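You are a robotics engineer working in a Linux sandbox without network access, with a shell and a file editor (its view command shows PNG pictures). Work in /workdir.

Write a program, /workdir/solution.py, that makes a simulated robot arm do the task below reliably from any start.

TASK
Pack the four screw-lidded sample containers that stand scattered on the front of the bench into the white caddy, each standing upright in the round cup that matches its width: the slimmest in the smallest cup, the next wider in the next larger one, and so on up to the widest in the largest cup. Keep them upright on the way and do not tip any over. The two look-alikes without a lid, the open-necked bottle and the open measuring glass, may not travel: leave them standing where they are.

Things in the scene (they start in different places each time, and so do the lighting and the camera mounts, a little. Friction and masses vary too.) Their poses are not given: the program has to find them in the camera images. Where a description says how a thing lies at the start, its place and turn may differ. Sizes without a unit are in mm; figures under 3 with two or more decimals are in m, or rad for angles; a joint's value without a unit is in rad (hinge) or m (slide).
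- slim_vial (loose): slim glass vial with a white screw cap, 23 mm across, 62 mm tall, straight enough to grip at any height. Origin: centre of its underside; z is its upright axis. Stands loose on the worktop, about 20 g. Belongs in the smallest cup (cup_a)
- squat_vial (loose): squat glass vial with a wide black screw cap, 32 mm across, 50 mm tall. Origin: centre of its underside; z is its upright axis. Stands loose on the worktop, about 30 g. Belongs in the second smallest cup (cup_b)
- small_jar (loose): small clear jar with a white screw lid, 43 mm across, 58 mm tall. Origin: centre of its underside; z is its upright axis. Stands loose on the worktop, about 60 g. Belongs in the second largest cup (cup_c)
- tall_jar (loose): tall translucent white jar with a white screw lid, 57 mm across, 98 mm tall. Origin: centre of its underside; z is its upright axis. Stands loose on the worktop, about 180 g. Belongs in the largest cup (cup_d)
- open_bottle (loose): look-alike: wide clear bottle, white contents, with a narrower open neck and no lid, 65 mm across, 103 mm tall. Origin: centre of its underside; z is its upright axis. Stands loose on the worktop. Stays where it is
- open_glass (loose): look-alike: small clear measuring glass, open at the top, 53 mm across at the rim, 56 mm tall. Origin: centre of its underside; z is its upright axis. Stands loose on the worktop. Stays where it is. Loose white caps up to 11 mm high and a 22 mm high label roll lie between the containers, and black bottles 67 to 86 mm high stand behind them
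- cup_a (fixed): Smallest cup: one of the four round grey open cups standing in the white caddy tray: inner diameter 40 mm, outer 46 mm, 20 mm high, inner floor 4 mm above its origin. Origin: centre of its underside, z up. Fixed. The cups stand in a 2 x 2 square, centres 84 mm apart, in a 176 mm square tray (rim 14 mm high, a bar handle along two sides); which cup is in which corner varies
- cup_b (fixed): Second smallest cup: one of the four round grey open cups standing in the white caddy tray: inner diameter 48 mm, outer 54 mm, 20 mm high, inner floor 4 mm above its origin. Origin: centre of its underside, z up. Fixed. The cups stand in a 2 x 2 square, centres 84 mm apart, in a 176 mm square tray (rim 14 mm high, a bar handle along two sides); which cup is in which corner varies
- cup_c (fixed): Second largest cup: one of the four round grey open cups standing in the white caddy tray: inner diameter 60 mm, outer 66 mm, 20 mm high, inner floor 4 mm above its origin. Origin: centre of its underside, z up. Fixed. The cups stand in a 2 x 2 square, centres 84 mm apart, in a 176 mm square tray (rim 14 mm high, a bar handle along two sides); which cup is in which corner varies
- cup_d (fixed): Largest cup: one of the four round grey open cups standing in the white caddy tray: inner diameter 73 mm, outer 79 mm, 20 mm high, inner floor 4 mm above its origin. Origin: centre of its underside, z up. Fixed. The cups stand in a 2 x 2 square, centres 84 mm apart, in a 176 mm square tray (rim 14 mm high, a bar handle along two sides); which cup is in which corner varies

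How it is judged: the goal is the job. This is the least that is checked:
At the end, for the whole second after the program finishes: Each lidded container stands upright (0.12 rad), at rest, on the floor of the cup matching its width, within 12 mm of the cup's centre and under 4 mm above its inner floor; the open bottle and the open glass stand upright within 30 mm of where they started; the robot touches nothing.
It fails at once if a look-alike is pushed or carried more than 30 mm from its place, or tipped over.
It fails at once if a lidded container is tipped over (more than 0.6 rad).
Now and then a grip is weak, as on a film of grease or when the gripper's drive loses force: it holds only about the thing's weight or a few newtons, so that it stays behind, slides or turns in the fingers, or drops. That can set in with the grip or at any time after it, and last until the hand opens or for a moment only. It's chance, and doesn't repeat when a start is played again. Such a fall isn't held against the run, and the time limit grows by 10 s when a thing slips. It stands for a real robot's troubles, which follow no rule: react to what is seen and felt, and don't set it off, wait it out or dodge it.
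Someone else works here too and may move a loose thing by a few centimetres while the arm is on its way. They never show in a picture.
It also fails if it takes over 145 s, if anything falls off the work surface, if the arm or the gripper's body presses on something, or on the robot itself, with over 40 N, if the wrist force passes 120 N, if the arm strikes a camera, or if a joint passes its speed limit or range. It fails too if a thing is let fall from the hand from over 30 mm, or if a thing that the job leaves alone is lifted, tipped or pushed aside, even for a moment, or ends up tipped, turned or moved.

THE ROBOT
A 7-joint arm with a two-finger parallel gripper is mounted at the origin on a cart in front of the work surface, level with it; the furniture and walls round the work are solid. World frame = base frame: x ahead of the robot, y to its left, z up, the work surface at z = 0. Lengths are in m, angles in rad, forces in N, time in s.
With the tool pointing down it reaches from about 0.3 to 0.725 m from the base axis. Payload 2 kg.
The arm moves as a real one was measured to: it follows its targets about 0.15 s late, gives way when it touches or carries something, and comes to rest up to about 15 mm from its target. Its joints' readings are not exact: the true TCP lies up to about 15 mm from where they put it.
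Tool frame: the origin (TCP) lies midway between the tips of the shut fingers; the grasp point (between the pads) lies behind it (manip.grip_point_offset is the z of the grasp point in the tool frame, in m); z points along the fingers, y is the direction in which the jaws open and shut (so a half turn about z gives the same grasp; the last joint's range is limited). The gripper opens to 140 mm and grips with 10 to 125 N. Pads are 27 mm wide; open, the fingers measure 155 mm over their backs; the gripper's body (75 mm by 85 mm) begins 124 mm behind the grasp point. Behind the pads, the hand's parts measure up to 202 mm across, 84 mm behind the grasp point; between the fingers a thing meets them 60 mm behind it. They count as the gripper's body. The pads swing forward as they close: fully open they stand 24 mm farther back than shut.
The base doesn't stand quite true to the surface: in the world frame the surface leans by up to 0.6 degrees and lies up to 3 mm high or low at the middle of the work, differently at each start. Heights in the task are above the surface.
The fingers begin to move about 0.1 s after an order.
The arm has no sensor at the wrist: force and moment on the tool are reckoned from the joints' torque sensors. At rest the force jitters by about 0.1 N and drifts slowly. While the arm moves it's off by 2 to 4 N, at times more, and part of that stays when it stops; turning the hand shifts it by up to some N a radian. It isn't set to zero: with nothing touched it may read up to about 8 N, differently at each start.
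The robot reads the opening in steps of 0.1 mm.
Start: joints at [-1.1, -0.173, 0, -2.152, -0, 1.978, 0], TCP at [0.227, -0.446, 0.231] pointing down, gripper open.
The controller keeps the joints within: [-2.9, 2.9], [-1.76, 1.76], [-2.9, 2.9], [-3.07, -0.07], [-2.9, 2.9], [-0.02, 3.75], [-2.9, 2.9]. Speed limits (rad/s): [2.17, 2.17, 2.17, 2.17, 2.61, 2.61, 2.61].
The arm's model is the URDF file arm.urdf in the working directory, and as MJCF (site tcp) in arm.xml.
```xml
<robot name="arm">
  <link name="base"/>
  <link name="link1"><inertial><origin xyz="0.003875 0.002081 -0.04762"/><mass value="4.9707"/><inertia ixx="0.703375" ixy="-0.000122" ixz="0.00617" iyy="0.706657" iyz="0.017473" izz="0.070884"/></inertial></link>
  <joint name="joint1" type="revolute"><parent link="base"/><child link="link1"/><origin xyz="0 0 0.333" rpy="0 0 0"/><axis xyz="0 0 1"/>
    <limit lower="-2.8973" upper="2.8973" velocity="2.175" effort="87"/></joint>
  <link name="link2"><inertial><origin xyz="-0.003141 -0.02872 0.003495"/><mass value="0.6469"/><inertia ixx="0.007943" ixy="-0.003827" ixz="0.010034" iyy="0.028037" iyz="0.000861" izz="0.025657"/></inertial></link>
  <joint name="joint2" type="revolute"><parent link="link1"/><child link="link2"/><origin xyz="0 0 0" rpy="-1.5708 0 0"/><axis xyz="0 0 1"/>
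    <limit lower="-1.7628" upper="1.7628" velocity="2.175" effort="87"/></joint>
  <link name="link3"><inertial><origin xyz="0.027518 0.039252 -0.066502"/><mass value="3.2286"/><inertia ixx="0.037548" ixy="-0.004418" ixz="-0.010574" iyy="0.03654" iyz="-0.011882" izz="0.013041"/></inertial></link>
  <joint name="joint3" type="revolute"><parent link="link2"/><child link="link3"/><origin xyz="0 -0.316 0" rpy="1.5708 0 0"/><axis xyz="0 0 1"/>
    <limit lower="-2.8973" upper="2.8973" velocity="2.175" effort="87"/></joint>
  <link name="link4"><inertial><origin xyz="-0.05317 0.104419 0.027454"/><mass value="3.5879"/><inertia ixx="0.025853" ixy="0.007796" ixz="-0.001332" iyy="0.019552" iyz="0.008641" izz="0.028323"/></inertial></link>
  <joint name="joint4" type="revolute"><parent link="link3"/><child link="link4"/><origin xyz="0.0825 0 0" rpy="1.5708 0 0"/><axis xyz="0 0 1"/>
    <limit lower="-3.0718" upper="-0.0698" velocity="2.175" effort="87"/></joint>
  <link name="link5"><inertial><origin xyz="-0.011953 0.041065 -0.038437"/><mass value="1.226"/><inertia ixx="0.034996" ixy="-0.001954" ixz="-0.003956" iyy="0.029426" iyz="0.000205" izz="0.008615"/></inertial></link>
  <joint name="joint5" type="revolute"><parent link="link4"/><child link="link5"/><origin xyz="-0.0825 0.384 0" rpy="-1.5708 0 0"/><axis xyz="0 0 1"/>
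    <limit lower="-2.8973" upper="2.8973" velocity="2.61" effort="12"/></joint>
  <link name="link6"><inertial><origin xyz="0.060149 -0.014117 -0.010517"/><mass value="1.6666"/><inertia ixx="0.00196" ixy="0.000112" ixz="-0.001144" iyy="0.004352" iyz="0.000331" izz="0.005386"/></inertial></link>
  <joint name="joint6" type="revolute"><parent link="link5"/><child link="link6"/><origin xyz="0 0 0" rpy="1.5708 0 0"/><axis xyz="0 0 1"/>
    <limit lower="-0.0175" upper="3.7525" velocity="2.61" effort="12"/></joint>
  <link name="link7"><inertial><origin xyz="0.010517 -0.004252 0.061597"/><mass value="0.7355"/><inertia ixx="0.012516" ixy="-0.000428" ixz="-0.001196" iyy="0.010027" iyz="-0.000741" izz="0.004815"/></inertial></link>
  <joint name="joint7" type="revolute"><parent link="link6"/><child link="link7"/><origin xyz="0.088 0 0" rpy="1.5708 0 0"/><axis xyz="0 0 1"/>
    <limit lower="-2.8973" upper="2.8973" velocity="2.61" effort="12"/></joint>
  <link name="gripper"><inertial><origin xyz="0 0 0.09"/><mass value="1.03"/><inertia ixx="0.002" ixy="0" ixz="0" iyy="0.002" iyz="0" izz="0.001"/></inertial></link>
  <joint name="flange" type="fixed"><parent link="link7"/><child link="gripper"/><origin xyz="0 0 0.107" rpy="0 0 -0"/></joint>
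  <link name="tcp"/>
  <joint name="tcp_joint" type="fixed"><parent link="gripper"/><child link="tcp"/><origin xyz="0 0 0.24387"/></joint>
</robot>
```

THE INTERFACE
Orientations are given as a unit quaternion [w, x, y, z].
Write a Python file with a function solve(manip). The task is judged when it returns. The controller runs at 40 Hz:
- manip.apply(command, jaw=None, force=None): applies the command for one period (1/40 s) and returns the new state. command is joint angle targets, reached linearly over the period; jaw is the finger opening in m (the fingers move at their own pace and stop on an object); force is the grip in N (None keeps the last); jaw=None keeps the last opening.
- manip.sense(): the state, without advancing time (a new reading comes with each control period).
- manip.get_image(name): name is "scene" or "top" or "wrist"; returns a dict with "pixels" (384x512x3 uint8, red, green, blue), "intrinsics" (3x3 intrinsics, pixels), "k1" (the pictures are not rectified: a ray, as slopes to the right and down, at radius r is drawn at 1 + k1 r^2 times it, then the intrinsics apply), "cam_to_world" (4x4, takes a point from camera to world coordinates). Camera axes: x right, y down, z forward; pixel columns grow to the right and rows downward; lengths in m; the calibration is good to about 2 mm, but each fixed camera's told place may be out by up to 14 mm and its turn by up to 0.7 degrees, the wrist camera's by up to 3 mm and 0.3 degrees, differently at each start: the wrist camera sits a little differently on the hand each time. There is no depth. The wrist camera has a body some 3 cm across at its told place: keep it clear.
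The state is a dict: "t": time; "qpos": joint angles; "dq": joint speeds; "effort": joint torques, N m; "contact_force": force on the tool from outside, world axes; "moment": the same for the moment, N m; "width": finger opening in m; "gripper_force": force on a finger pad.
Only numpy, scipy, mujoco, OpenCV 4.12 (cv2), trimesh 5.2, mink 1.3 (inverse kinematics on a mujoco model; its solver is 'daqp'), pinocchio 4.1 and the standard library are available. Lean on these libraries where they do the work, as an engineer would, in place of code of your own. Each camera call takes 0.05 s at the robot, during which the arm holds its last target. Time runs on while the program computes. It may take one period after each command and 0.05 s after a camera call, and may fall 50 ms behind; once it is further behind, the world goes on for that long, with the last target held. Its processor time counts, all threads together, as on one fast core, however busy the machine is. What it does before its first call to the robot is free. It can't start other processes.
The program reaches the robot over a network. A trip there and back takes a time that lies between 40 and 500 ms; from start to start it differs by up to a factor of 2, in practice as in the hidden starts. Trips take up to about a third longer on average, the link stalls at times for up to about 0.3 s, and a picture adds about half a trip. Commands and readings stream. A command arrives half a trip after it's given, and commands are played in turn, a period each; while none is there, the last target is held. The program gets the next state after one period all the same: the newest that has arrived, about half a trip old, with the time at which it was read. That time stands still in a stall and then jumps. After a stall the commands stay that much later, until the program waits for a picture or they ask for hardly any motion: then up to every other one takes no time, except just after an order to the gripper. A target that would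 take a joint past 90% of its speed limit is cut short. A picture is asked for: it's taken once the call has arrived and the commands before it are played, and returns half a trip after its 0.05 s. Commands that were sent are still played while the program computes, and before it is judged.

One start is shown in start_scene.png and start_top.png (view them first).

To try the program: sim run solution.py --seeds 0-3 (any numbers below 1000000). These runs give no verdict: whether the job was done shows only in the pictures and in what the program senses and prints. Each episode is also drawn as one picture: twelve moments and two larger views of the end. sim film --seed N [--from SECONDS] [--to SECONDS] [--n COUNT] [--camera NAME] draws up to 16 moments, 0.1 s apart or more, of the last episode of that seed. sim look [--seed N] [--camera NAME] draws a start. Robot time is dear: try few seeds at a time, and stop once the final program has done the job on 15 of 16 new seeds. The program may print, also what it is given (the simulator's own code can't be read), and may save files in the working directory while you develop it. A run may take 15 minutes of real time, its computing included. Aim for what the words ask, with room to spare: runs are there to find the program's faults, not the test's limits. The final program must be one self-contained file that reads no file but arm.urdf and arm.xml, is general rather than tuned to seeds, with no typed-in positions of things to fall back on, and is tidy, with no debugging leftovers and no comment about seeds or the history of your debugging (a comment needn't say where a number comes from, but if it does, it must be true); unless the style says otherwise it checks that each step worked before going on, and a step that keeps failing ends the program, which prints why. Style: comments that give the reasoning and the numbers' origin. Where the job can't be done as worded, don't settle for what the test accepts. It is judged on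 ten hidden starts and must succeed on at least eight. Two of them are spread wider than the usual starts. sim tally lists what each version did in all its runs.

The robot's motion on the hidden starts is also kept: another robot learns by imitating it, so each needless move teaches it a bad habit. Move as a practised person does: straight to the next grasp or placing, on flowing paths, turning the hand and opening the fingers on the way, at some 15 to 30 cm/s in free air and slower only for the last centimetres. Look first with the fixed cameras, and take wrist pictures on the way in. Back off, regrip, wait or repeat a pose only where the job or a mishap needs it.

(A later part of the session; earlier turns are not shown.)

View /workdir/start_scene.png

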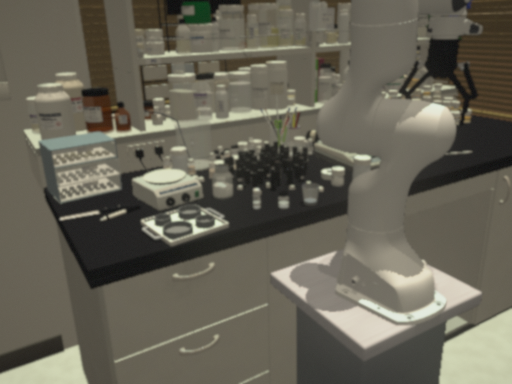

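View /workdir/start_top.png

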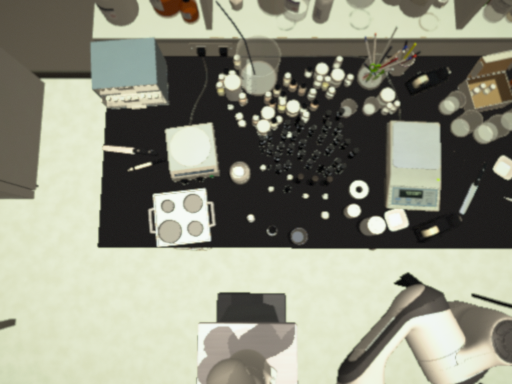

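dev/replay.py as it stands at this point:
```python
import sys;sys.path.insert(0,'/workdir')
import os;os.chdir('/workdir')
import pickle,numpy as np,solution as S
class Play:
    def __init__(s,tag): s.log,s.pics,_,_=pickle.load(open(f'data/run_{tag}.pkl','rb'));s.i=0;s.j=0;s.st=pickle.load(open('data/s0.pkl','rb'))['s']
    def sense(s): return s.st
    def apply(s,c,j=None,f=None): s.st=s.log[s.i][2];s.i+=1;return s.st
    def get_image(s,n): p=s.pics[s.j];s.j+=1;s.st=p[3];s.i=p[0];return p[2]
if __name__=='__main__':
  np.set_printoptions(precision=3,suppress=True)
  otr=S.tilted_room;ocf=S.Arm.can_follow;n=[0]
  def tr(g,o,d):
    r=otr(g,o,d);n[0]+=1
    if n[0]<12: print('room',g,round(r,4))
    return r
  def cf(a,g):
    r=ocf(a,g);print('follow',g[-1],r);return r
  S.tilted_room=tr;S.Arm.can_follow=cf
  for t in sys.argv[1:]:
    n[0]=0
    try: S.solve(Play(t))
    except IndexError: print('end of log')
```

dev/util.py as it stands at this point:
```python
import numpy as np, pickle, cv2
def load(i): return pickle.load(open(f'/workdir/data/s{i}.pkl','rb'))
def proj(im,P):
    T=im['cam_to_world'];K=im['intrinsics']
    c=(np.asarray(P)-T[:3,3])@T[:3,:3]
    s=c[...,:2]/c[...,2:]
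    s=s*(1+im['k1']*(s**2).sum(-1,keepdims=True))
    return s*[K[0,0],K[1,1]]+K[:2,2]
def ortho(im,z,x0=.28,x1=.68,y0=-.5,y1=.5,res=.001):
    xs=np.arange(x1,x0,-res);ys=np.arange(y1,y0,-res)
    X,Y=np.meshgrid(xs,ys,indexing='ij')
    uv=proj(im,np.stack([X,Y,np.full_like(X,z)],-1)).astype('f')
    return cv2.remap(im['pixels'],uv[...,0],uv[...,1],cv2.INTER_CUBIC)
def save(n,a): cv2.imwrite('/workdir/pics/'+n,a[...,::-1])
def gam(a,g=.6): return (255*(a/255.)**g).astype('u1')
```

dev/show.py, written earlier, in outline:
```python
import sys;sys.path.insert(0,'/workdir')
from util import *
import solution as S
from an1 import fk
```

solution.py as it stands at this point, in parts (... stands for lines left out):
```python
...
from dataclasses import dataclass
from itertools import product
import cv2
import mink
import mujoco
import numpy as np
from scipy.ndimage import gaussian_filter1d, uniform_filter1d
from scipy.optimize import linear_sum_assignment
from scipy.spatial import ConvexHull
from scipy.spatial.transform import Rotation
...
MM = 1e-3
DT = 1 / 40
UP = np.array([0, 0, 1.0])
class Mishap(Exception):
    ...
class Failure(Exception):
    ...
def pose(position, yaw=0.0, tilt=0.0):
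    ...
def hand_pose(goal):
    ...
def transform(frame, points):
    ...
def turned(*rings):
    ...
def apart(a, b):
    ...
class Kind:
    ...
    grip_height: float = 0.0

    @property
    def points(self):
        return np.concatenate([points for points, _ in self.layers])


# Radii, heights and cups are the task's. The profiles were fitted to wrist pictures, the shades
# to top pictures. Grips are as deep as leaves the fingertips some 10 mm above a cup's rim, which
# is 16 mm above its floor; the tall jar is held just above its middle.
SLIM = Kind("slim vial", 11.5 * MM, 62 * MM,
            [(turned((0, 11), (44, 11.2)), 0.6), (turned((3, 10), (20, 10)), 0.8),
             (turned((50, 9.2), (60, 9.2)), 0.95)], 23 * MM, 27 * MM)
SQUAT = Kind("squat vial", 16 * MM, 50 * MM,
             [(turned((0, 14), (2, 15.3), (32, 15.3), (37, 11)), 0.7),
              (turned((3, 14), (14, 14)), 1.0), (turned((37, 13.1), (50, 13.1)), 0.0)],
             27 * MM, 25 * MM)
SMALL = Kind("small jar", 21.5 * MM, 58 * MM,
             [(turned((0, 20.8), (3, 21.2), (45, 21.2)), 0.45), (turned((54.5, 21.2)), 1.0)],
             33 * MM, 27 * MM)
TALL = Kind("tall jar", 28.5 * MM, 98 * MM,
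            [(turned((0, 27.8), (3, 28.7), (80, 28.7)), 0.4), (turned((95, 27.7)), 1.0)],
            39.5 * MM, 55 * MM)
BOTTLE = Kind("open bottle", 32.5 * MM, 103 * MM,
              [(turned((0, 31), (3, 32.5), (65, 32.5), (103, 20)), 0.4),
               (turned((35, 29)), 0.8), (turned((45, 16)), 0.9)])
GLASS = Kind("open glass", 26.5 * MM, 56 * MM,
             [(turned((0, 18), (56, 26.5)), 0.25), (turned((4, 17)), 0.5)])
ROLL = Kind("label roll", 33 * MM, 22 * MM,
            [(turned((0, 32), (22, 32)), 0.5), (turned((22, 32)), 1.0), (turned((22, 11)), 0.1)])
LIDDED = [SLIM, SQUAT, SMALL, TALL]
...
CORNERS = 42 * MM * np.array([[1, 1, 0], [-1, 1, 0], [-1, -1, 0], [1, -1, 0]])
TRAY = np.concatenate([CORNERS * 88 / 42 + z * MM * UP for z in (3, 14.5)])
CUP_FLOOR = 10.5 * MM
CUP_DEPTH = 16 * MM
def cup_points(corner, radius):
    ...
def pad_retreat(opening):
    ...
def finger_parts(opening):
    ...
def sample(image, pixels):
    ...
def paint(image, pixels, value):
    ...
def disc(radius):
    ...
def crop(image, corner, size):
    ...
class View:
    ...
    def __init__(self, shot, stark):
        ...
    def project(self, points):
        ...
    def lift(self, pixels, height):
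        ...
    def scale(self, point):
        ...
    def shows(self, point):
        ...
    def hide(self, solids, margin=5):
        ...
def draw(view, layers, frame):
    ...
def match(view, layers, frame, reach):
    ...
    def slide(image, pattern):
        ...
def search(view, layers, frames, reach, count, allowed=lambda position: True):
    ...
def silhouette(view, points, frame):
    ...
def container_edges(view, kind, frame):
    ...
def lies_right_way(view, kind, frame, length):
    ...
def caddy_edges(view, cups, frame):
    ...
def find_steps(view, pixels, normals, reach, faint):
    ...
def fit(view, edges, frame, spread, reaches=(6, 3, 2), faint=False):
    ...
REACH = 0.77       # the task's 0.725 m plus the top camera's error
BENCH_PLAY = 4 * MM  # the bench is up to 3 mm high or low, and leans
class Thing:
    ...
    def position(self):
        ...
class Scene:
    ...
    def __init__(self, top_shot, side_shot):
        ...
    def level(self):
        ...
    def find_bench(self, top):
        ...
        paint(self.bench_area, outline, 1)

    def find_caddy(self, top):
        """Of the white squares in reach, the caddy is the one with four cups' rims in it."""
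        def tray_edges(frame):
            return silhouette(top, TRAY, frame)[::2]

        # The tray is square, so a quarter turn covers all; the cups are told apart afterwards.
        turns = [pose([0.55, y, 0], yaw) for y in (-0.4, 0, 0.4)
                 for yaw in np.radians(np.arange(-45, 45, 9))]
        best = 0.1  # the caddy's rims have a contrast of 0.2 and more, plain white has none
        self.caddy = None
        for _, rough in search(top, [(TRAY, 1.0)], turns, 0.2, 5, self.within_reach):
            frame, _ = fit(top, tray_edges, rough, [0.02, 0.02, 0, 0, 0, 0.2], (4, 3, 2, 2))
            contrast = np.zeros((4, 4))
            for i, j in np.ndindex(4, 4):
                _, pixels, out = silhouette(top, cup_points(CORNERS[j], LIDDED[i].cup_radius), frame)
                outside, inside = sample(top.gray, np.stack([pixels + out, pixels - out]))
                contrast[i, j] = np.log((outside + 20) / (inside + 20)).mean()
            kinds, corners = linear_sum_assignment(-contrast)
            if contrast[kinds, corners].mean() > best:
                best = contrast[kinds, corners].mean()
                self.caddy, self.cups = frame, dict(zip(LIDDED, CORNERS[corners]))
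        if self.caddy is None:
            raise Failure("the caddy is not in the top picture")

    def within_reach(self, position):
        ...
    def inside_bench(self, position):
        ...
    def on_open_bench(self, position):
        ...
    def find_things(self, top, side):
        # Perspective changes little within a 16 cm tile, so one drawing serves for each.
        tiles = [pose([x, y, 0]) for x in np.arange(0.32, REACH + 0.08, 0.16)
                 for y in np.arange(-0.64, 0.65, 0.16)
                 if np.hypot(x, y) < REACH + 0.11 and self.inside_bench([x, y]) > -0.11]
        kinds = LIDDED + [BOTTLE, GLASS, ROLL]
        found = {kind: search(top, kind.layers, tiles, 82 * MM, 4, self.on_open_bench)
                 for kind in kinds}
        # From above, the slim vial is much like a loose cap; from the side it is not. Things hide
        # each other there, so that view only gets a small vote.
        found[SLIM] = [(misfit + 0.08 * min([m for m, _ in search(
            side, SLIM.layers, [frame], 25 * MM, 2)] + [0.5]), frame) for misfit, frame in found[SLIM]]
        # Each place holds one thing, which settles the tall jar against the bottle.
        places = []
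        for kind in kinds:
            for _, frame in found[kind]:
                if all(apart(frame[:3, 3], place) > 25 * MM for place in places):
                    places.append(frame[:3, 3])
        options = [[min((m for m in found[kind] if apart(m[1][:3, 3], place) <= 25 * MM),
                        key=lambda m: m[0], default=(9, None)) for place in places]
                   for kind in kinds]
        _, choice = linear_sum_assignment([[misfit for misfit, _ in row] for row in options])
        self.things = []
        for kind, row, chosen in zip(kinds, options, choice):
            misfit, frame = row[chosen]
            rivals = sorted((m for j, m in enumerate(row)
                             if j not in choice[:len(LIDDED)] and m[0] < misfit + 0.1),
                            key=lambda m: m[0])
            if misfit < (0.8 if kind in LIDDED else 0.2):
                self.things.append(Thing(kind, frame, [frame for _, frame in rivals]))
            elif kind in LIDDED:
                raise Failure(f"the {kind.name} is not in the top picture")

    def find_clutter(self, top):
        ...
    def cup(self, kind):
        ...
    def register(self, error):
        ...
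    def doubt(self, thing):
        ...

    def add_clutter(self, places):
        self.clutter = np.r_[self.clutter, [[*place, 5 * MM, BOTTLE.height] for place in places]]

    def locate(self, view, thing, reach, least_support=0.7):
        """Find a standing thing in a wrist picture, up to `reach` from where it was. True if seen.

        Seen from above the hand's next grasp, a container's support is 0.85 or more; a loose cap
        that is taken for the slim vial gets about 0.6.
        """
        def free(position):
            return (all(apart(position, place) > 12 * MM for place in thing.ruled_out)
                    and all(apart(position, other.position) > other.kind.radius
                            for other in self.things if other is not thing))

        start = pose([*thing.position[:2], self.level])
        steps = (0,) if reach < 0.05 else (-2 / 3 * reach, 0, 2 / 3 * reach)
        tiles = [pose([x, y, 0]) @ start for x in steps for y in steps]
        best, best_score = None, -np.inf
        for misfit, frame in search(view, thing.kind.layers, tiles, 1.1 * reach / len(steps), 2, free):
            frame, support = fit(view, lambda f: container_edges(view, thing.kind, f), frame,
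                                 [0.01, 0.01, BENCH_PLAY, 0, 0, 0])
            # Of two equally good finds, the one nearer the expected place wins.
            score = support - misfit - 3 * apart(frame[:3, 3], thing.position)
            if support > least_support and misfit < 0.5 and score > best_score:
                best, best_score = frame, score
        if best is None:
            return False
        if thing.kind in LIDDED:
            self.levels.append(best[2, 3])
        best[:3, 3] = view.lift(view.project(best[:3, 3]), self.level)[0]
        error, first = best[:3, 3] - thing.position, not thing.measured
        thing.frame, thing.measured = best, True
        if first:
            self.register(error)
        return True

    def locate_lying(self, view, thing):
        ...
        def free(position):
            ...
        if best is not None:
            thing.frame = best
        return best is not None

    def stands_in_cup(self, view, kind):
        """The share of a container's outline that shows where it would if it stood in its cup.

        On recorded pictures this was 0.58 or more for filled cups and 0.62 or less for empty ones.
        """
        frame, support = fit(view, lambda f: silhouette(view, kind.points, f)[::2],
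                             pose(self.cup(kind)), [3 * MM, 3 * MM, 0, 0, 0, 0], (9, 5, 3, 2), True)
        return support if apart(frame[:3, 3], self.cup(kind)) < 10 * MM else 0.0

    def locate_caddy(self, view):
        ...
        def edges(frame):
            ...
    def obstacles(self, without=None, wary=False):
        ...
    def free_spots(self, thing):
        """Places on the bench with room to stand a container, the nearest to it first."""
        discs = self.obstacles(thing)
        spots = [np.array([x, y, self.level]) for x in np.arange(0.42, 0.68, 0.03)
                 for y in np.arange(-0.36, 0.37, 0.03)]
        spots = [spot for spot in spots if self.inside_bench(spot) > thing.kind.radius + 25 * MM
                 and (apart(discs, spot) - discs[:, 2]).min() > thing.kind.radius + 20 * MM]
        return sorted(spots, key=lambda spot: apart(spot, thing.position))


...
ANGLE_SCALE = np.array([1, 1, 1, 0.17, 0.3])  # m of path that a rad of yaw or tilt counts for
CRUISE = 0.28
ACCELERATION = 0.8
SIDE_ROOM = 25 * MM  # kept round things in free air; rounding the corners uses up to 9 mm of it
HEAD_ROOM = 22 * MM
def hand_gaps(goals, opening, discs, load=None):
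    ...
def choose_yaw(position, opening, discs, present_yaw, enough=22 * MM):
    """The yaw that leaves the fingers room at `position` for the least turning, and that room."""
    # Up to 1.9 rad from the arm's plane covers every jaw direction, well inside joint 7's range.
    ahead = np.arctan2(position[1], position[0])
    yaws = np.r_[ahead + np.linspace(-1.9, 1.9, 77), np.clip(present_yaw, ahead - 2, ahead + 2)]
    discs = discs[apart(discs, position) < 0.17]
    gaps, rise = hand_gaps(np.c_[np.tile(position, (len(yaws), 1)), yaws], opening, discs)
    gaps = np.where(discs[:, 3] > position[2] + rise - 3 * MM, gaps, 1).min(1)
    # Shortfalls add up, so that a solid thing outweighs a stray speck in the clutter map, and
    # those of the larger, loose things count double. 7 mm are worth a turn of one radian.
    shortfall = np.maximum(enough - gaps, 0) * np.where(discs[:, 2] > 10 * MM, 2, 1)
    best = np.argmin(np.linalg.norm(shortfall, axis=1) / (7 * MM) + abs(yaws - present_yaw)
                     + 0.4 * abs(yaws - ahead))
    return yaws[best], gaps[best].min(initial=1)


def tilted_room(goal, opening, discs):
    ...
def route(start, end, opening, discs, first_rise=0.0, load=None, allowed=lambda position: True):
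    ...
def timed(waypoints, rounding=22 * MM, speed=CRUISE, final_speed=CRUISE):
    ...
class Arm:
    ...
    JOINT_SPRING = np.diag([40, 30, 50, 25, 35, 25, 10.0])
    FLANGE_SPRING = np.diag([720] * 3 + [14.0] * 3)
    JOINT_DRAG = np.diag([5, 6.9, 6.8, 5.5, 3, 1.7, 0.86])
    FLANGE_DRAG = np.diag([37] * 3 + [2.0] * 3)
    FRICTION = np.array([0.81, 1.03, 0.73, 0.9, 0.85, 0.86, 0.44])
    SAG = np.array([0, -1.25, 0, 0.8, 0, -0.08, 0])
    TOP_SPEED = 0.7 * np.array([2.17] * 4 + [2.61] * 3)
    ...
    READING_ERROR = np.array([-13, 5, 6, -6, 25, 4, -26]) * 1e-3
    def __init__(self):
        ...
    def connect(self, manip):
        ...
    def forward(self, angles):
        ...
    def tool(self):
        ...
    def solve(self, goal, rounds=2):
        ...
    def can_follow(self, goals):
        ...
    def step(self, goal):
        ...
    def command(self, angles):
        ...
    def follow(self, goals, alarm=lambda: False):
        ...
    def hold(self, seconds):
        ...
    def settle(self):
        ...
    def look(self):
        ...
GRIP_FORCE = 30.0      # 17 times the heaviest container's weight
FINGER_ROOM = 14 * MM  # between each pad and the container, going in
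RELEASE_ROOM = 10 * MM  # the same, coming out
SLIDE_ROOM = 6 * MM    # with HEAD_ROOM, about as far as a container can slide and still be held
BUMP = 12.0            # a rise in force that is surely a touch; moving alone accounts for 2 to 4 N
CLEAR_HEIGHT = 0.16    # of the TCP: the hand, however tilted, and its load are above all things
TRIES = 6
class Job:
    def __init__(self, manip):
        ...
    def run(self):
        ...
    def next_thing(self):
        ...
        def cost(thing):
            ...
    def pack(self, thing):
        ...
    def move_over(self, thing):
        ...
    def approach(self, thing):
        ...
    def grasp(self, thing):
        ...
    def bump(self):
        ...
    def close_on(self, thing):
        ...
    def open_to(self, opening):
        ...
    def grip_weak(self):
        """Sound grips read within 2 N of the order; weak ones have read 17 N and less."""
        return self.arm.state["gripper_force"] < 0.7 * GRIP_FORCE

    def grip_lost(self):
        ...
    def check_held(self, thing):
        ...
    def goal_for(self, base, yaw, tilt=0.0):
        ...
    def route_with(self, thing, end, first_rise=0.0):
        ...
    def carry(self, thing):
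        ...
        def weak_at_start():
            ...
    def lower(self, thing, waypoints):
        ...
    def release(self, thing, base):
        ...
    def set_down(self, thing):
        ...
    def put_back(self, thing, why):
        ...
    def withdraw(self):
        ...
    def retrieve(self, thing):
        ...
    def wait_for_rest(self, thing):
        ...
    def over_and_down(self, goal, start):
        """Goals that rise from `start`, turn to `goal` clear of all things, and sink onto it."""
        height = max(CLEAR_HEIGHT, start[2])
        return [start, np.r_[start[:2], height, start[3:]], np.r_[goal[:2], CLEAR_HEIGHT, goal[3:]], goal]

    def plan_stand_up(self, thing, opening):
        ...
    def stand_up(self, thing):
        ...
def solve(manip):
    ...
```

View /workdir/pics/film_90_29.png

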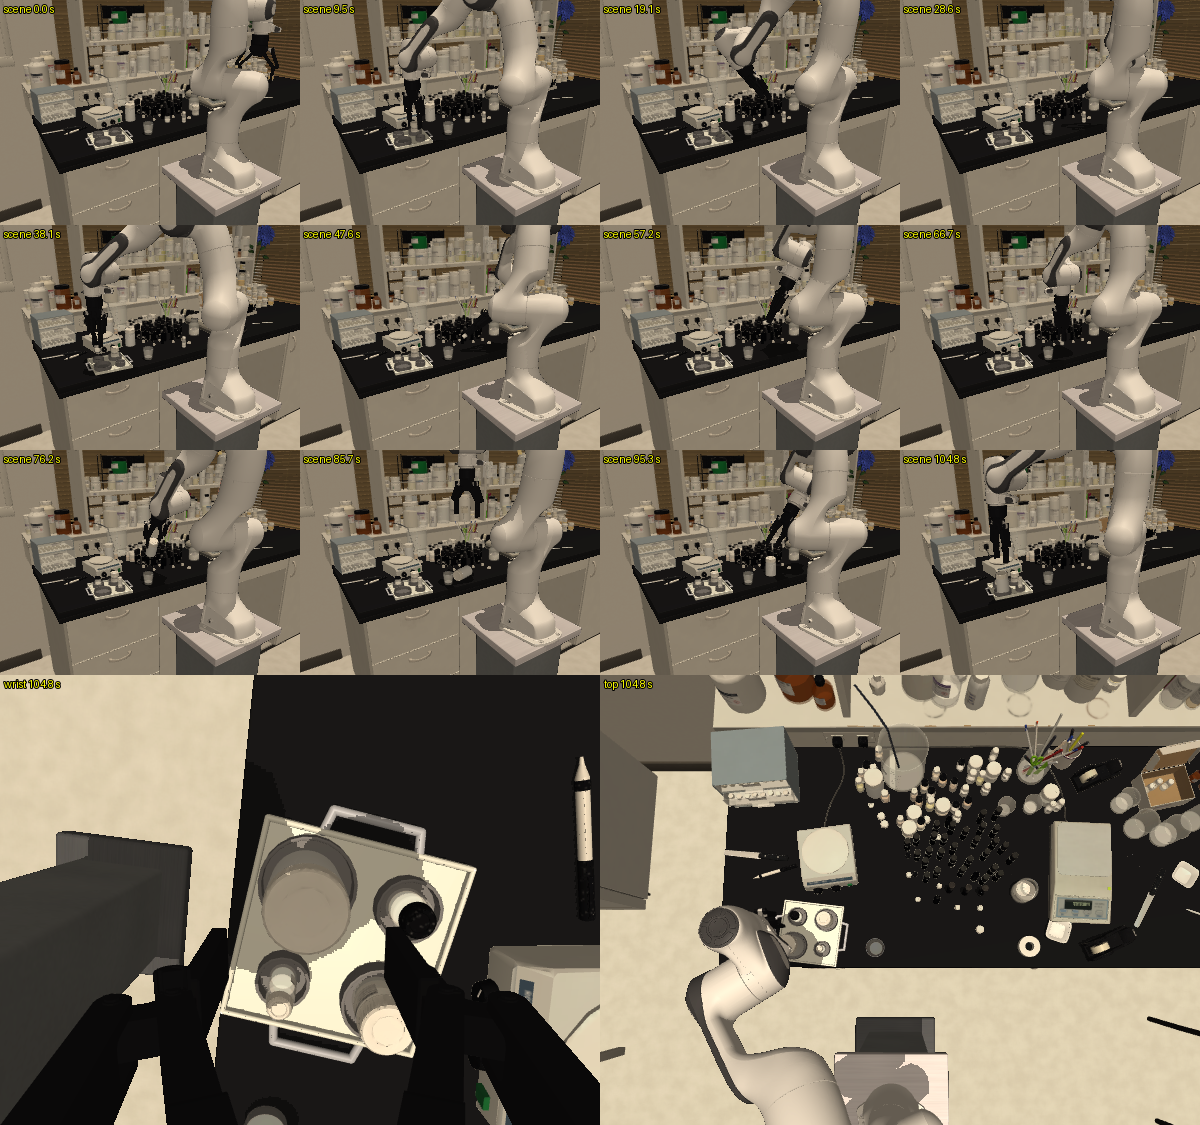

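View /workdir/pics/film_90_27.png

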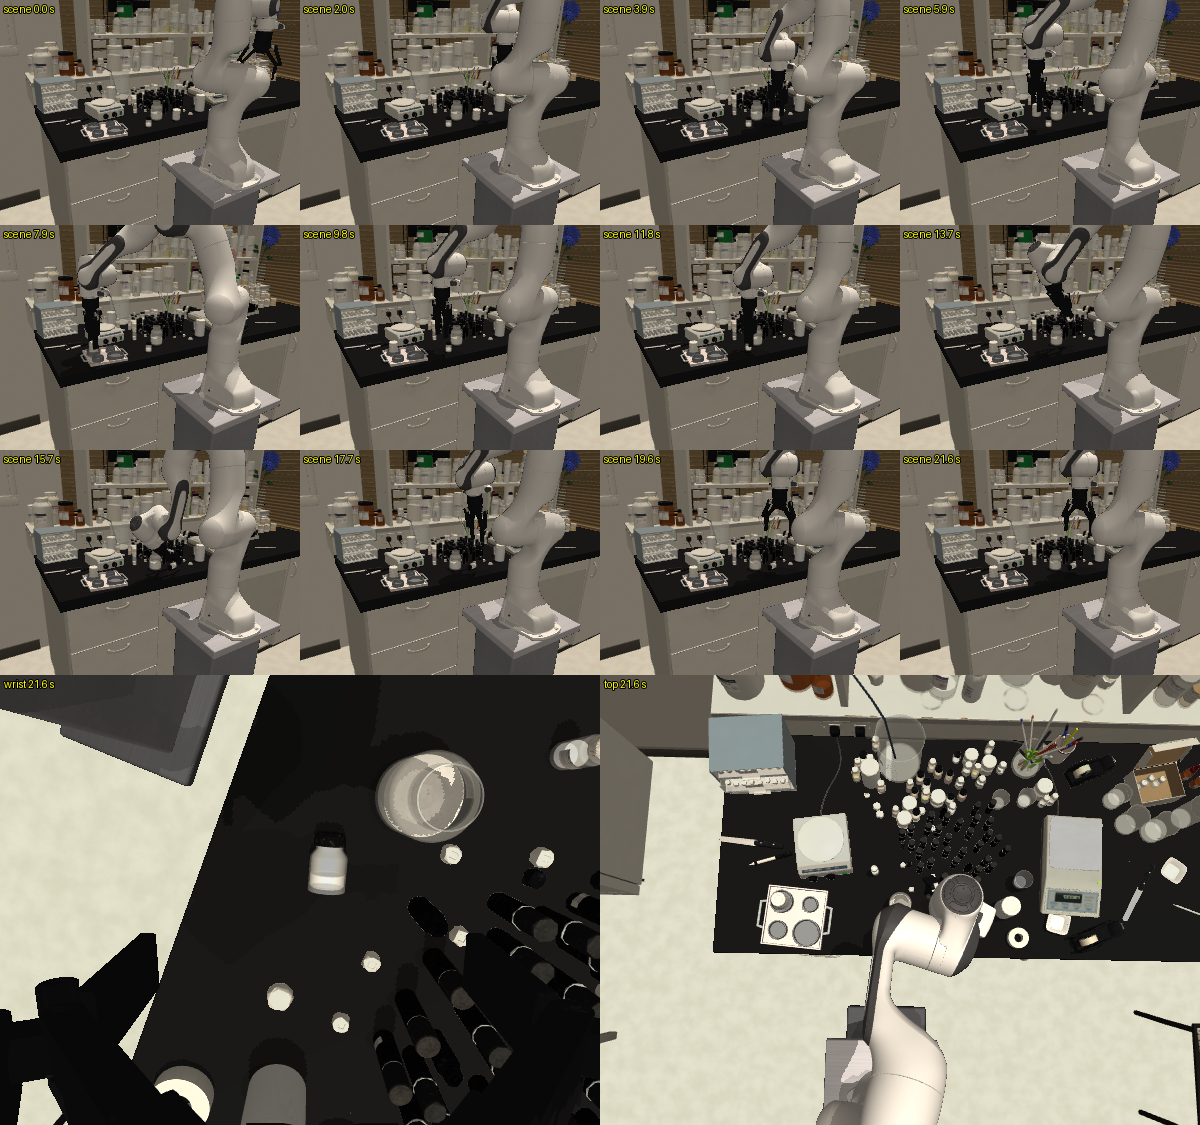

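```bash
cd /workdir/dev; cat > pl.py <<'E'
from replay import *
np.set_printoptions(precision=3,suppress=True,linewidth=200)
tag=sys.argv[1]
log,pics,ev,fits=pickle.load(open(f'data/run_{tag}.pkl','rb'))
job=S.Job(Play(tag));sc=job.scene;arm=job.arm
e=[e for e in ev if e[0]=='stand_up'][-1]
for t in sc.things:
    if t.kind.name==e[4]: th=t;t.frame=e[5]
    elif any(x[0]=='set_down' and x[4]==t.kind.name for x in ev): t.frame=S.pose(sc.cup(t.kind));t.packed=True
print(th.frame,[(t.kind.name,t.position) for t in sc.things])
arm.goal=log[-1][0];arm.plan.update(log[-1][4]);print(arm.goal,log[-1][4])
otr=S.tilted_room;ocf=S.Arm.can_follow;n=[0]
def tr(g,o,d):
    r=otr(g,o,d);n[0]+=1
    if n[0]<22: print('room',g,round(r,4))
    return r
def cf(a,g):
    r=ocf(a,g);print('follow',g[-1],r);return r
S.tilted_room=tr;S.Arm.can_follow=cf
job.plan_stand_up(th,2*th.kind.radius+.014)
E
python pl.py 8415 2>&1 | head -70
```

```text
[[ 0.    -0.957 -0.289  0.5  ]
 [-0.    -0.289  0.957 -0.151]
 [-1.    -0.    -0.     0.017]
 [ 0.     0.     0.     1.   ]] [('slim vial', array([0.674, 0.01 , 0.   ])), ('squat vial', array([ 0.5  , -0.151,  0.017])), ('small jar', array([0.549, 0.298, 0.011])), ('tall jar', array([ 0.543, -0.358,  0.   ])), ('open bottle', array([ 0.539, -0.051,  0.   ])), ('open glass', array([ 0.627, -0.405,  0.   ])), ('label roll', array([ 0.459, -0.397,  0.   ]))]
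[ 0.48 -0.15  0.18 -1.2   0.  ] [-0.303 -0.124  0.    -2.233 -0.     2.109  0.897]
room [ 0.493 -0.129  0.011 -1.278 -0.524] 0.0
room [ 0.493 -0.129  0.011 -1.278 -0.785] 0.0
room [ 0.493 -0.129  0.011  1.864  0.785] 0.0
room [ 0.493 -0.129  0.011 -1.278 -0.349] 0.0
room [ 0.493 -0.129  0.011 -1.278 -1.047] 0.0
room [ 0.491 -0.122  0.011 -1.278 -0.524] 0.0
room [ 0.491 -0.122  0.011 -1.278 -0.785] 0.0
room [ 0.491 -0.122  0.011  1.864  0.785] 0.0
room [ 0.491 -0.122  0.011 -1.278 -0.349] 0.0
room [ 0.491 -0.122  0.011 -1.278 -1.047] 0.0
room [ 0.495 -0.137  0.011 -1.278 -0.524] 0.0
room [ 0.495 -0.137  0.011 -1.278 -0.785] 0.0
room [ 0.495 -0.137  0.011  1.864  0.785] 0.0
room [ 0.495 -0.137  0.011 -1.278 -0.349] 0.0
room [ 0.495 -0.137  0.011 -1.278 -1.047] 0.0
Traceback (most recent call last):
  File "/workdir/dev/pl.py", line 20, in <module>
    job.plan_stand_up(th,2*th.kind.radius+.014)
    ~~~~~~~~~~~~~~~~~^^^^^^^^^^^^^^^^^^^^^^^^^^
  File "/workdir/solution.py", line 1288, in plan_stand_up
    raise Failure(f"the {kind.name} lies where the hand has no room to stand it up")
solution.Failure: the squat vial lies where the hand has no room to stand it up
```

```bash
cd /workdir/dev; cat t7.py; cat >> pl.py <<'E'
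E
sed -i 's/^job.plan_stand_up/d=sc.obstacles(th);print(d[S.apart(d,th.position)<.07])\njob.plan_stand_up/' pl.py; python pl.py 8415 2>&1 | sed -n 7,16p; cat > cl.py <<'E'
from replay import *
import cv2
from util import *
ims=[]
for tag in sys.argv[1:]:
    os.chdir('/workdir');p=Play(tag);sc=S.Scene(p.pics[0][2],p.pics[1][2]);v=S.View(p.pics[0][2],False)
    a=cv2.resize(gam(p.pics[0][2]['pixels'],.6)[90:270,150:420],None,fx=4,fy=4,interpolation=cv2.INTER_CUBIC)
    for d in sc.clutter:
        u=(v.project(np.r_[d[:2],.03 if d[3]>.05 else .01])-[150,90]+.5)*4;cv2.circle(a,tuple(map(int,u)),3 if d[3]>.05 else 14,(255,0,0) if d[3]>.05 else (0,255,0),1)
    ims.append(a)
os.chdir('/workdir/dev');save('z.png',np.hstack(ims))
E
python cl.py 8415
```

View /workdir/pics/z.png

```text
import sys;sys.path.insert(0,'/workdir')
from util import *
import solution as S
ims=[]
for i in (20,106,111,132,135,110,117,116,121,6,115,13):
    sh=load(i)['top'];sc=S.Scene(sh,load(i).get('scene',sh))
    print(i,[round(S.choose_yaw(t.position+t.kind.grip_height*S.UP,2*(t.kind.radius+.014),sc.obstacles(t),0)[1]*1e3) for t in sc.things[:4]])
    res=.0011;a=gam(ortho(sh,0.0,x0=.38,x1=.76,y0=-.5,y1=.17,res=res),.55).copy();px=lambda p:(int((.17-p[1])/res),int((.76-p[0])/res))
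    for d in sc.obstacles(): cv2.circle(a,px(d),int(d[2]/res) if d[2]>.006 else 1,(255,0,0))
    cv2.putText(a,str(i),(5,20),0,.6,(255,255,0),2);ims.append(a)
save('z.png',np.vstack([np.hstack(ims[j*3:j*3+3]) for j in range(4)]))
room [ 0.493 -0.129  0.011 -1.278 -0.524] 0.0
room [ 0.493 -0.129  0.011 -1.278 -0.785] 0.0
room [ 0.493 -0.129  0.011  1.864  0.785] 0.0
room [ 0.493 -0.129  0.011 -1.278 -0.349] 0.0
room [ 0.493 -0.129  0.011 -1.278 -1.047] 0.0
room [ 0.491 -0.122  0.011 -1.278 -0.524] 0.0
room [ 0.491 -0.122  0.011 -1.278 -0.785] 0.0
room [ 0.491 -0.122  0.011  1.864  0.785] 0.0
room [ 0.491 -0.122  0.011 -1.278 -0.349] 0.0
room [ 0.491 -0.122  0.011 -1.278 -1.047] 0.0
```

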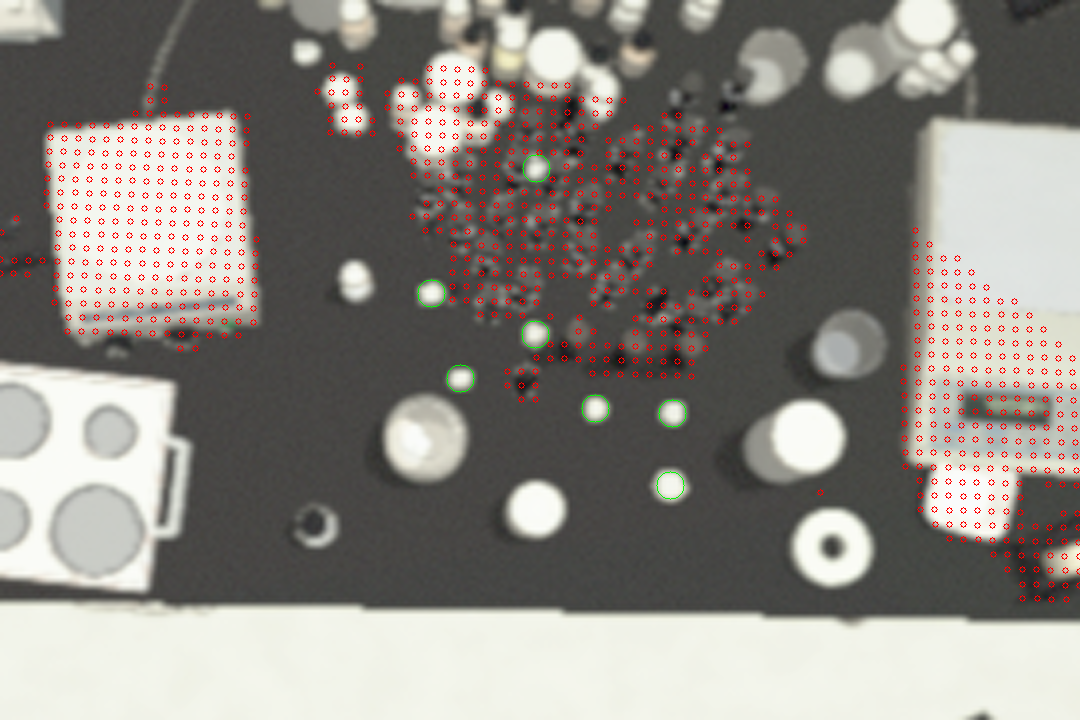

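```bash
cd /workdir/dev; sed -i 's/^job.plan_stand_up.*/g=np.array([0.493,-0.129,0.011,-1.278,-0.524]);print([(x,otr(g,.046,x[None])) for x in d[S.apart(d,g)<.3] if otr(g,.046,x[None])<.01])/' pl.py; python pl.py 8415 2>&1 | tail -5
```

```text
 [-1.    -0.    -0.     0.017]
 [ 0.     0.     0.     1.   ]] [('slim vial', array([0.674, 0.01 , 0.   ])), ('squat vial', array([ 0.5  , -0.151,  0.017])), ('small jar', array([0.549, 0.298, 0.011])), ('tall jar', array([ 0.543, -0.358,  0.   ])), ('open bottle', array([ 0.539, -0.051,  0.   ])), ('open glass', array([ 0.627, -0.405,  0.   ])), ('label roll', array([ 0.459, -0.397,  0.   ]))]
[ 0.48 -0.15  0.18 -1.2   0.  ] [-0.303 -0.124  0.    -2.233 -0.     2.109  0.897]
[]
[(array([ 0.539, -0.051,  0.033,  0.103]), np.float64(0.0))]
```

```bash
cd /workdir/dev; cat > st3.py <<'E'
from show import *
import glob,os
out={}
for p in sorted(glob.glob('../data/run_*.pkl'),key=os.path.getmtime):
    try: log,pics,ev,fits=pickle.load(open(p,'rb'))
    except Exception: continue
    if not any(e[0]=='withdraw' for e in ev): continue
    cups={e[4]:e[8] for e in ev if e[0]=='set_down'};packed=set()
    for name,a,b,npic,kind,fr,ih,cad,cup in ev:
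        if name not in('set_down','withdraw'): continue
        pic=pics[npic-1];cam=[f[1] for f in fits if f[0]==npic-1]
        if cam:
            v=S.View(dict(pic[2],cam_to_world=cam[0]),True);X=fk(pic[3]['qpos']+S.Arm.READING_ERROR);v.hide([S.transform(X,q) for q in S.finger_parts(pic[3]['width'])])
            if name=='set_down': v.hide([S.transform(X@ih,[k for k in S.LIDDED if k.name==kind][0].points)])
            sc=S.Scene.__new__(S.Scene);sc.cup=lambda k:cups[k.name]
            for k in S.LIDDED:
                if k.name==kind: continue
                _,px,_=S.silhouette(v,k.points,S.pose(cups[k.name]))
                if S.sample(v.visible,px[None]).mean()>.7: out.setdefault((k.name,k.name in packed),[]).append(int(100*sc.stands_in_cup(v,k)))
        packed.add(kind)
for k in sorted(out): print(k,sorted(out[k]))
E
python st3.py; cd ..; awk 'length>100{print FILENAME":"NR": "length}' solution.py | wc -l; awk 'length>100{print NR": "$0}' solution.py
```

```text
('slim vial', False) [22, 26, 27, 27, 30, 35, 37, 40, 41, 42, 42, 50]
('slim vial', True) [59, 59, 65, 66, 75, 77, 78, 79, 80, 80, 80, 80, 82, 82, 82, 82, 86, 87, 89, 90, 92, 97, 97, 100]
('small jar', False) [30, 33, 35, 35, 39, 40, 41, 42]
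('small jar', True) [50, 53, 55, 65, 67, 68, 69, 70, 72, 73, 73, 74, 80, 82, 82, 83, 85, 85, 85, 87, 88, 89, 90, 95, 96, 98]
('squat vial', False) [23, 23, 24, 26, 28, 30, 32, 40, 43, 45]
('squat vial', True) [55, 65, 65, 67, 67, 69, 70, 73, 74, 75, 75, 75, 75, 77, 77, 77, 78, 79, 81, 82, 82, 82, 86, 91, 94, 97]
('tall jar', False) [19, 23, 23, 27, 27, 27, 27, 28, 28, 29, 29, 30, 31, 32, 32, 33, 34, 34, 37, 37, 37, 40, 40, 41, 43, 44, 45, 48, 50, 56, 60, 63]
('tall jar', True) [54, 65, 76, 76, 80, 97]
16
451:                 _, pixels, out = silhouette(top, cup_points(CORNERS[j], LIDDED[i].cup_radius), frame)
483:             side, SLIM.layers, [frame], 25 * MM, 2)] + [0.5]), frame) for misfit, frame in found[SLIM]]
561:         """A container is not in its place: try the top picture's next best, or give it up as lost."""
588:         for misfit, frame in search(view, thing.kind.layers, tiles, 1.1 * reach / len(steps), 2, free):
610:         # Searching by the middle of the light part keeps the place the same whichever way it points.
621:                  for x in steps for y in steps if view.shows(centre + [x, y, 0]) or np.hypot(x, y) < 0.2
702:     """Level distance from the upright hand's tiers to the discs, and each tier's height over the TCP.
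863:         """Whether the joints stay clear of their limits, and the wrist of the base, along the goals."""
937:         camera = self.tool() @ np.linalg.inv(self.forward(self.state["qpos"])) @ shot["cam_to_world"]
975:             detour = apart(thing.position, self.arm.goal) - apart(thing.position, self.scene.cup(thing.kind))
1040:         if not arm.follow(timed(waypoints + [np.r_[point, yaw, 0]], 8 * MM, 0.2, 0.08), self.bump()):
1052:         """Grip, check the grip's width and force, and measure how the container sits in the hand."""
1139:                 arm.follow(timed([arm.goal, np.r_[start[:2], arm.goal[2:]], start], 8 * MM, 0.15, 0.05))
1211:             if sample(view.visible, pixels[None]).mean() > 0.7 and scene.stands_in_cup(view, kind) < 0.5:
1258:         return [start, np.r_[start[:2], height, start[3:]], np.r_[goal[:2], CLEAR_HEIGHT, goal[3:]], goal]
1272:             tip[2] = self.scene.level + max(kind.radius - 8 * MM, 11 * MM)  # the pads' corners dip lower
```

```bash
cd /workdir; python - <<'E'
s=open('solution.py').read()
def rep(a,b):
    global s
    assert s.count(a)==1,(s.count(a),a);s=s.replace(a,b)
rep('''                _, pixels, out = silhouette(top, cup_points(CORNERS[j], LIDDED[i].cup_radius), frame)
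''','''                cup = cup_points(CORNERS[j], LIDDED[i].cup_radius)
                _, pixels, out = silhouette(top, cup, frame)
''')
rep('''        # The tray is square, so a quarter turn covers all; the cups are told apart afterwards.
''','''        # Three tiles of 0.4 m span the bench in reach. The tray is square, so a quarter turn
        # covers every way it can stand; the cups are told apart afterwards.
''')
rep('''        found[SLIM] = [(misfit + 0.08 * min([m for m, _ in search(
            side, SLIM.layers, [frame], 25 * MM, 2)] + [0.5]), frame) for misfit, frame in found[SLIM]]
''','''        for i, (misfit, frame) in enumerate(found[SLIM]):
            from_side = [m for m, _ in search(side, SLIM.layers, [frame], 25 * MM, 2)]
            found[SLIM][i] = misfit + 0.08 * min(from_side + [0.5]), frame
''')
rep('''"""A container is not in its place: try the top picture's next best, or give it up as lost."""''','''"""A container is not in its place: try the top picture's next best, or call it lost."""''')
rep('''        Seen from above the hand's next grasp, a container's support is 0.85 or more; a loose cap
        that is taken for the slim vial gets about 0.6.
''','''        In pictures taken on the way in, containers had a support of 0.85 or more; a loose cap,
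        fitted as the slim vial, had 0.6.
''')
rep('''        for misfit, frame in search(view, thing.kind.layers, tiles, 1.1 * reach / len(steps), 2, free):
''','''        tile_reach = 1.1 * reach / len(steps)
        for misfit, frame in search(view, thing.kind.layers, tiles, tile_reach, 2, free):
''')
rep("# Searching by the middle of the light part keeps the place the same whichever way it points.","# Placed by the middle of its light part, it is at one spot whichever way it points.")
rep('''                 for x in steps for y in steps if view.shows(centre + [x, y, 0]) or np.hypot(x, y) < 0.2
''','''                 for x, y in product(steps, steps)
                 if view.shows(centre + [x, y, 0]) or np.hypot(x, y) < 0.2
''')
rep('''"""Level distance from the upright hand's tiers to the discs, and each tier's height over the TCP.''','''"""Level gaps from the upright hand's tiers to the discs, and the tiers' heights over the TCP.''')
rep('''"""Whether the joints stay clear of their limits, and the wrist of the base, along the goals."""''','''"""Whether the joints stay clear of their limits, and the wrist clear of the base."""''')
rep('''        camera = self.tool() @ np.linalg.inv(self.forward(self.state["qpos"])) @ shot["cam_to_world"]
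        view = View({**shot, "cam_to_world": camera}, stark=True)
''','''        correction = self.tool() @ np.linalg.inv(self.forward(self.state["qpos"]))
        view = View({**shot, "cam_to_world": correction @ shot["cam_to_world"]}, stark=True)
''')
rep('''            detour = apart(thing.position, self.arm.goal) - apart(thing.position, self.scene.cup(thing.kind))
            return thing.kind is TALL, detour
''','''            there, onward = apart(thing.position, [self.arm.goal[:3], self.scene.cup(thing.kind)])
            return thing.kind is TALL, there - onward
''')
rep('''        if not arm.follow(timed(waypoints + [np.r_[point, yaw, 0]], 8 * MM, 0.2, 0.08), self.bump()):
''','''        goals = timed(waypoints + [np.r_[point, yaw, 0]], 8 * MM, 0.2, 0.08)
        if not arm.follow(goals, self.bump()):
''')
rep('''"""Grip, check the grip's width and force, and measure how the container sits in the hand."""''','''"""Grip, check width and force, and measure how the container sits in the hand."""''')
rep('''                arm.follow(timed([arm.goal, np.r_[start[:2], arm.goal[2:]], start], 8 * MM, 0.15, 0.05))
''','''                back = [arm.goal, np.r_[start[:2], arm.goal[2:]], start]
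                arm.follow(timed(back, 8 * MM, 0.15, 0.05))
''')
rep('''            if sample(view.visible, pixels[None]).mean() > 0.7 and scene.stands_in_cup(view, kind) < 0.5:
''','''            in_sight = sample(view.visible, pixels[None]).mean() > 0.7
            if in_sight and scene.stands_in_cup(view, kind) < 0.45:
''')
rep('''        height = max(CLEAR_HEIGHT, start[2])
        return [start, np.r_[start[:2], height, start[3:]], np.r_[goal[:2], CLEAR_HEIGHT, goal[3:]], goal]
''','''        return [start, np.r_[start[:2], max(CLEAR_HEIGHT, start[2]), start[3:]],
                np.r_[goal[:2], CLEAR_HEIGHT, goal[3:]], goal]
''')
rep('''            tip[2] = self.scene.level + max(kind.radius - 8 * MM, 11 * MM)  # the pads' corners dip lower
''','''            # Tilted, the pads' corners dip below the TCP, so that stays 11 mm off the bench.
            tip[2] = self.scene.level + max(kind.radius - 8 * MM, 11 * MM)
''')
rep("On recorded pictures this was 0.58 or more for filled cups and 0.62 or less for empty ones.","White on white is faint: in recorded pictures nine in ten filled cups gave over 0.6, and\n        nine in ten empty ones under 0.5.")
rep("Sound grips read within 2 N of the order; weak ones have read 17 N and less.","Sound grips were seen to read 28 N or more, weakened ones 17 N or less.")
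rep("The profiles were fitted to wrist pictures, the shades\n# to top pictures.","The profiles were matched to wrist pictures, the shades\n# to top pictures.")
rep("position[2] + rise - 3 * MM, gaps, 1)","position[2] + rise - 7 * MM, gaps, 1)")
rep('''        spots = [np.array([x, y, self.level]) for x in np.arange(0.42, 0.68, 0.03)
                 for y in np.arange(-0.36, 0.37, 0.03)]
        spots = [spot for spot in spots if self.inside_bench(spot) > thing.kind.radius + 25 * MM
''','''        steps = np.arange(-0.3, 0.31, 0.03)
        spots = [np.r_[thing.position[:2] + step, self.level] for step in product(steps, steps)]
        spots = [spot for spot in spots if apart(spot, [0, 0]) < 0.7
                 and self.inside_bench(spot) > thing.kind.radius + 25 * MM
''')
open('solution.py','w').write(s)
E
awk 'length>100{print NR": "$0}' solution.py; python -m pyflakes solution.py 2>&1 | head; sed -n 598,690p solution.py; sim tally
```

```text
                best, best_score = frame, score
        if best is None:
            return False
        if thing.kind in LIDDED:
            self.levels.append(best[2, 3])
        best[:3, 3] = view.lift(view.project(best[:3, 3]), self.level)[0]
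        error, first = best[:3, 3] - thing.position, not thing.measured
        thing.frame, thing.measured = best, True
        if first:
            self.register(error)
        return True

    def locate_lying(self, view, thing):
        """Find a toppled container anywhere on the open bench in a wrist picture. True if seen."""
        kind, discs = thing.kind, self.obstacles(thing)
        view.hide([transform(t.frame, t.kind.points) for t in self.things if t is not thing], 1)
        # Placed by the middle of its light part, it is at one spot whichever way it points.
        middle = max(points[:, 2].max() for points, shade in kind.layers if shade > 0) / 2 * UP
        layers = [(points - middle, shade) for points, shade in kind.layers]

        def free(position):
            tall = discs[discs[:, 3] > self.level + 20 * MM]
            return (self.on_open_bench(position) and view.shows(position)
                    and (apart(tall, position) - tall[:, 2]).min() > 5 * MM)

        centre, steps = view.lift(view.lens[:2, 2], self.level)[0], np.arange(-0.24, 0.25, 0.12)
        tiles = [pose(centre + [x, y, kind.radius], heading, np.pi / 2)
                 for x, y in product(steps, steps)
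                 if view.shows(centre + [x, y, 0]) or np.hypot(x, y) < 0.2
                 for heading in np.radians(np.arange(0, 180, 15))]
        best, best_score = None, -np.inf
        for _, found in search(view, layers, tiles, 62 * MM, 4, free):
            for quarter in range(4):  # the squat ones are nearly as wide as long
                turn = pose(found[:3, 3], quarter * np.pi / 2) @ pose(-found[:3, 3])
                for misfit, frame in match(view, layers, turn @ found, 6 * MM)[:1]:
                    frame, support = fit(view, lambda f: container_edges(view, kind, f),
                                         frame @ pose(-middle), [0.01, 0.01, 2 * MM, 0, 0, 0.3],
                                         (8, 5, 3, 2))
                    if (support > 0.7 and misfit < 0.3 and support - misfit > best_score
                            and lies_right_way(view, kind, frame, 2 * middle[2])):
                        best, best_score = frame, support - misfit
        if best is not None:
            thing.frame = best
        return best is not None

    def stands_in_cup(self, view, kind):
        """The share of a container's outline that shows where it would if it stood in its cup.

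        White on white is faint: in recorded pictures nine in ten filled cups gave over 0.6, and
        nine in ten empty ones under 0.5.
        """
        frame, support = fit(view, lambda f: silhouette(view, kind.points, f)[::2],
                             pose(self.cup(kind)), [3 * MM, 3 * MM, 0, 0, 0, 0], (9, 5, 3, 2), True)
        return support if apart(frame[:3, 3], self.cup(kind)) < 10 * MM else 0.0

    def locate_caddy(self, view):
        """Refit the caddy to a wrist picture. True if it fits."""
        def edges(frame):
            return caddy_edges(view, self.cups, frame)

        spread = [0.02, 0.02, BENCH_PLAY, 0, 0, 0.03]
        starts = [self.caddy]
        if not self.caddy_measured:
            starts += [frame for _, frame in match(view, [(TRAY, 1.0)], self.caddy, 35 * MM)[:1]]
        frame, support = max((fit(view, edges, start, spread, (16, 8, 4, 2)) for start in starts),
                             key=lambda result: result[1])
        if support < 0.5:
            return False
        error, first = frame[:3, 3] - self.caddy[:3, 3], not self.caddy_measured
        self.caddy, self.caddy_measured = frame, True
        if first:
            self.register(error)
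        return True

    def obstacles(self, without=None, wary=False):
        """Discs (x, y, radius, top). When wary, each is grown by how far off it may stand."""
        discs = []
        for thing in self.things:
            if thing is not without:
                doubt = 0.0 if thing.measured else 10 * MM
                if thing.kind in LIDDED and not thing.packed:
                    doubt += 20 * MM  # someone may have moved it
                discs.append([*thing.position[:2], thing.kind.radius + wary * doubt,
                              thing.position[2] + thing.kind.height])
        # The tray's rim and handles are lower than the cups; one disc covers them all.
        discs.append([*self.caddy[:2, 3], 0.125, self.level + 18 * MM])
        discs += [[*self.cup(kind)[:2], kind.cup_radius, self.level + CUP_FLOOR + CUP_DEPTH]
                  for kind in LIDDED]
        return np.r_[discs, self.clutter]

    def free_spots(self, thing):
        """Places on the bench with room to stand a container, the nearest to it first."""
        discs = self.obstacles(thing)
version 1, dev/probe0.py: 14 runs, on seeds 0-13; peak wrist force 0 N, highest fall 0 mm, largest shift of a thing to be left alone 0 mm
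version 2, dev/probe1.py: 1 runs, on seeds 0; peak wrist force 16 N, highest fall 0 mm, largest shift of a thing to be left alone 0 mm
version 3, dev/probe2.py: 3 runs, on seeds 2-4; peak wrist force 2 N, highest fall 0 mm, largest shift of a thing to be left alone 0 mm
version 4, dev/probe3.py: 1 runs, on seeds 1; peak wrist force 3 N, highest fall 0 mm, largest shift of a thing to be left alone 0 mm
version 5, dev/probe4.py: 2 runs, on seeds 5-6; peak wrist force 5 N, highest fall 0 mm, largest shift of a thing to be left alone 0 mm
version 6, dev/wrap.py: 15 runs, on seeds 0-14; peak wrist force 17 N, highest fall 0 mm, largest shift of a thing to be left alone 0 mm
version 7, dev/drop.py: 3 runs, on seeds 20-22; peak wrist force 45 N, highest fall 874 mm, largest shift of a thing to be left alone 6 mm
version 8, dev/probe5.py: 40 runs, on seeds 100-139; peak wrist force 0 N, highest fall 0 mm, largest shift of a thing to be left alone 0 mm
version 9, dev/drop.py: 3 runs, on seeds 20-22; peak wrist force 4 N, highest fall 83 mm, largest shift of a thing to be left alone 1 mm
version 10, dev/wrap.py: 4 runs, on seeds 23-26; peak wrist force 16 N, highest fall 0 mm, largest shift of a thing to be left alone 0 mm
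version 11, dev/topple.py: 2 runs, on seeds 27-28; peak wrist force 12 N, highest fall 197 mm, largest shift of a thing to be left alone 0 mm
version 12, dev/topple.py: 2 runs, on seeds 27,29; peak wrist force 11 N, highest fall 5 mm, largest shift of a thing to be left alone 7 mm
The program as it stands hasn't run.
```

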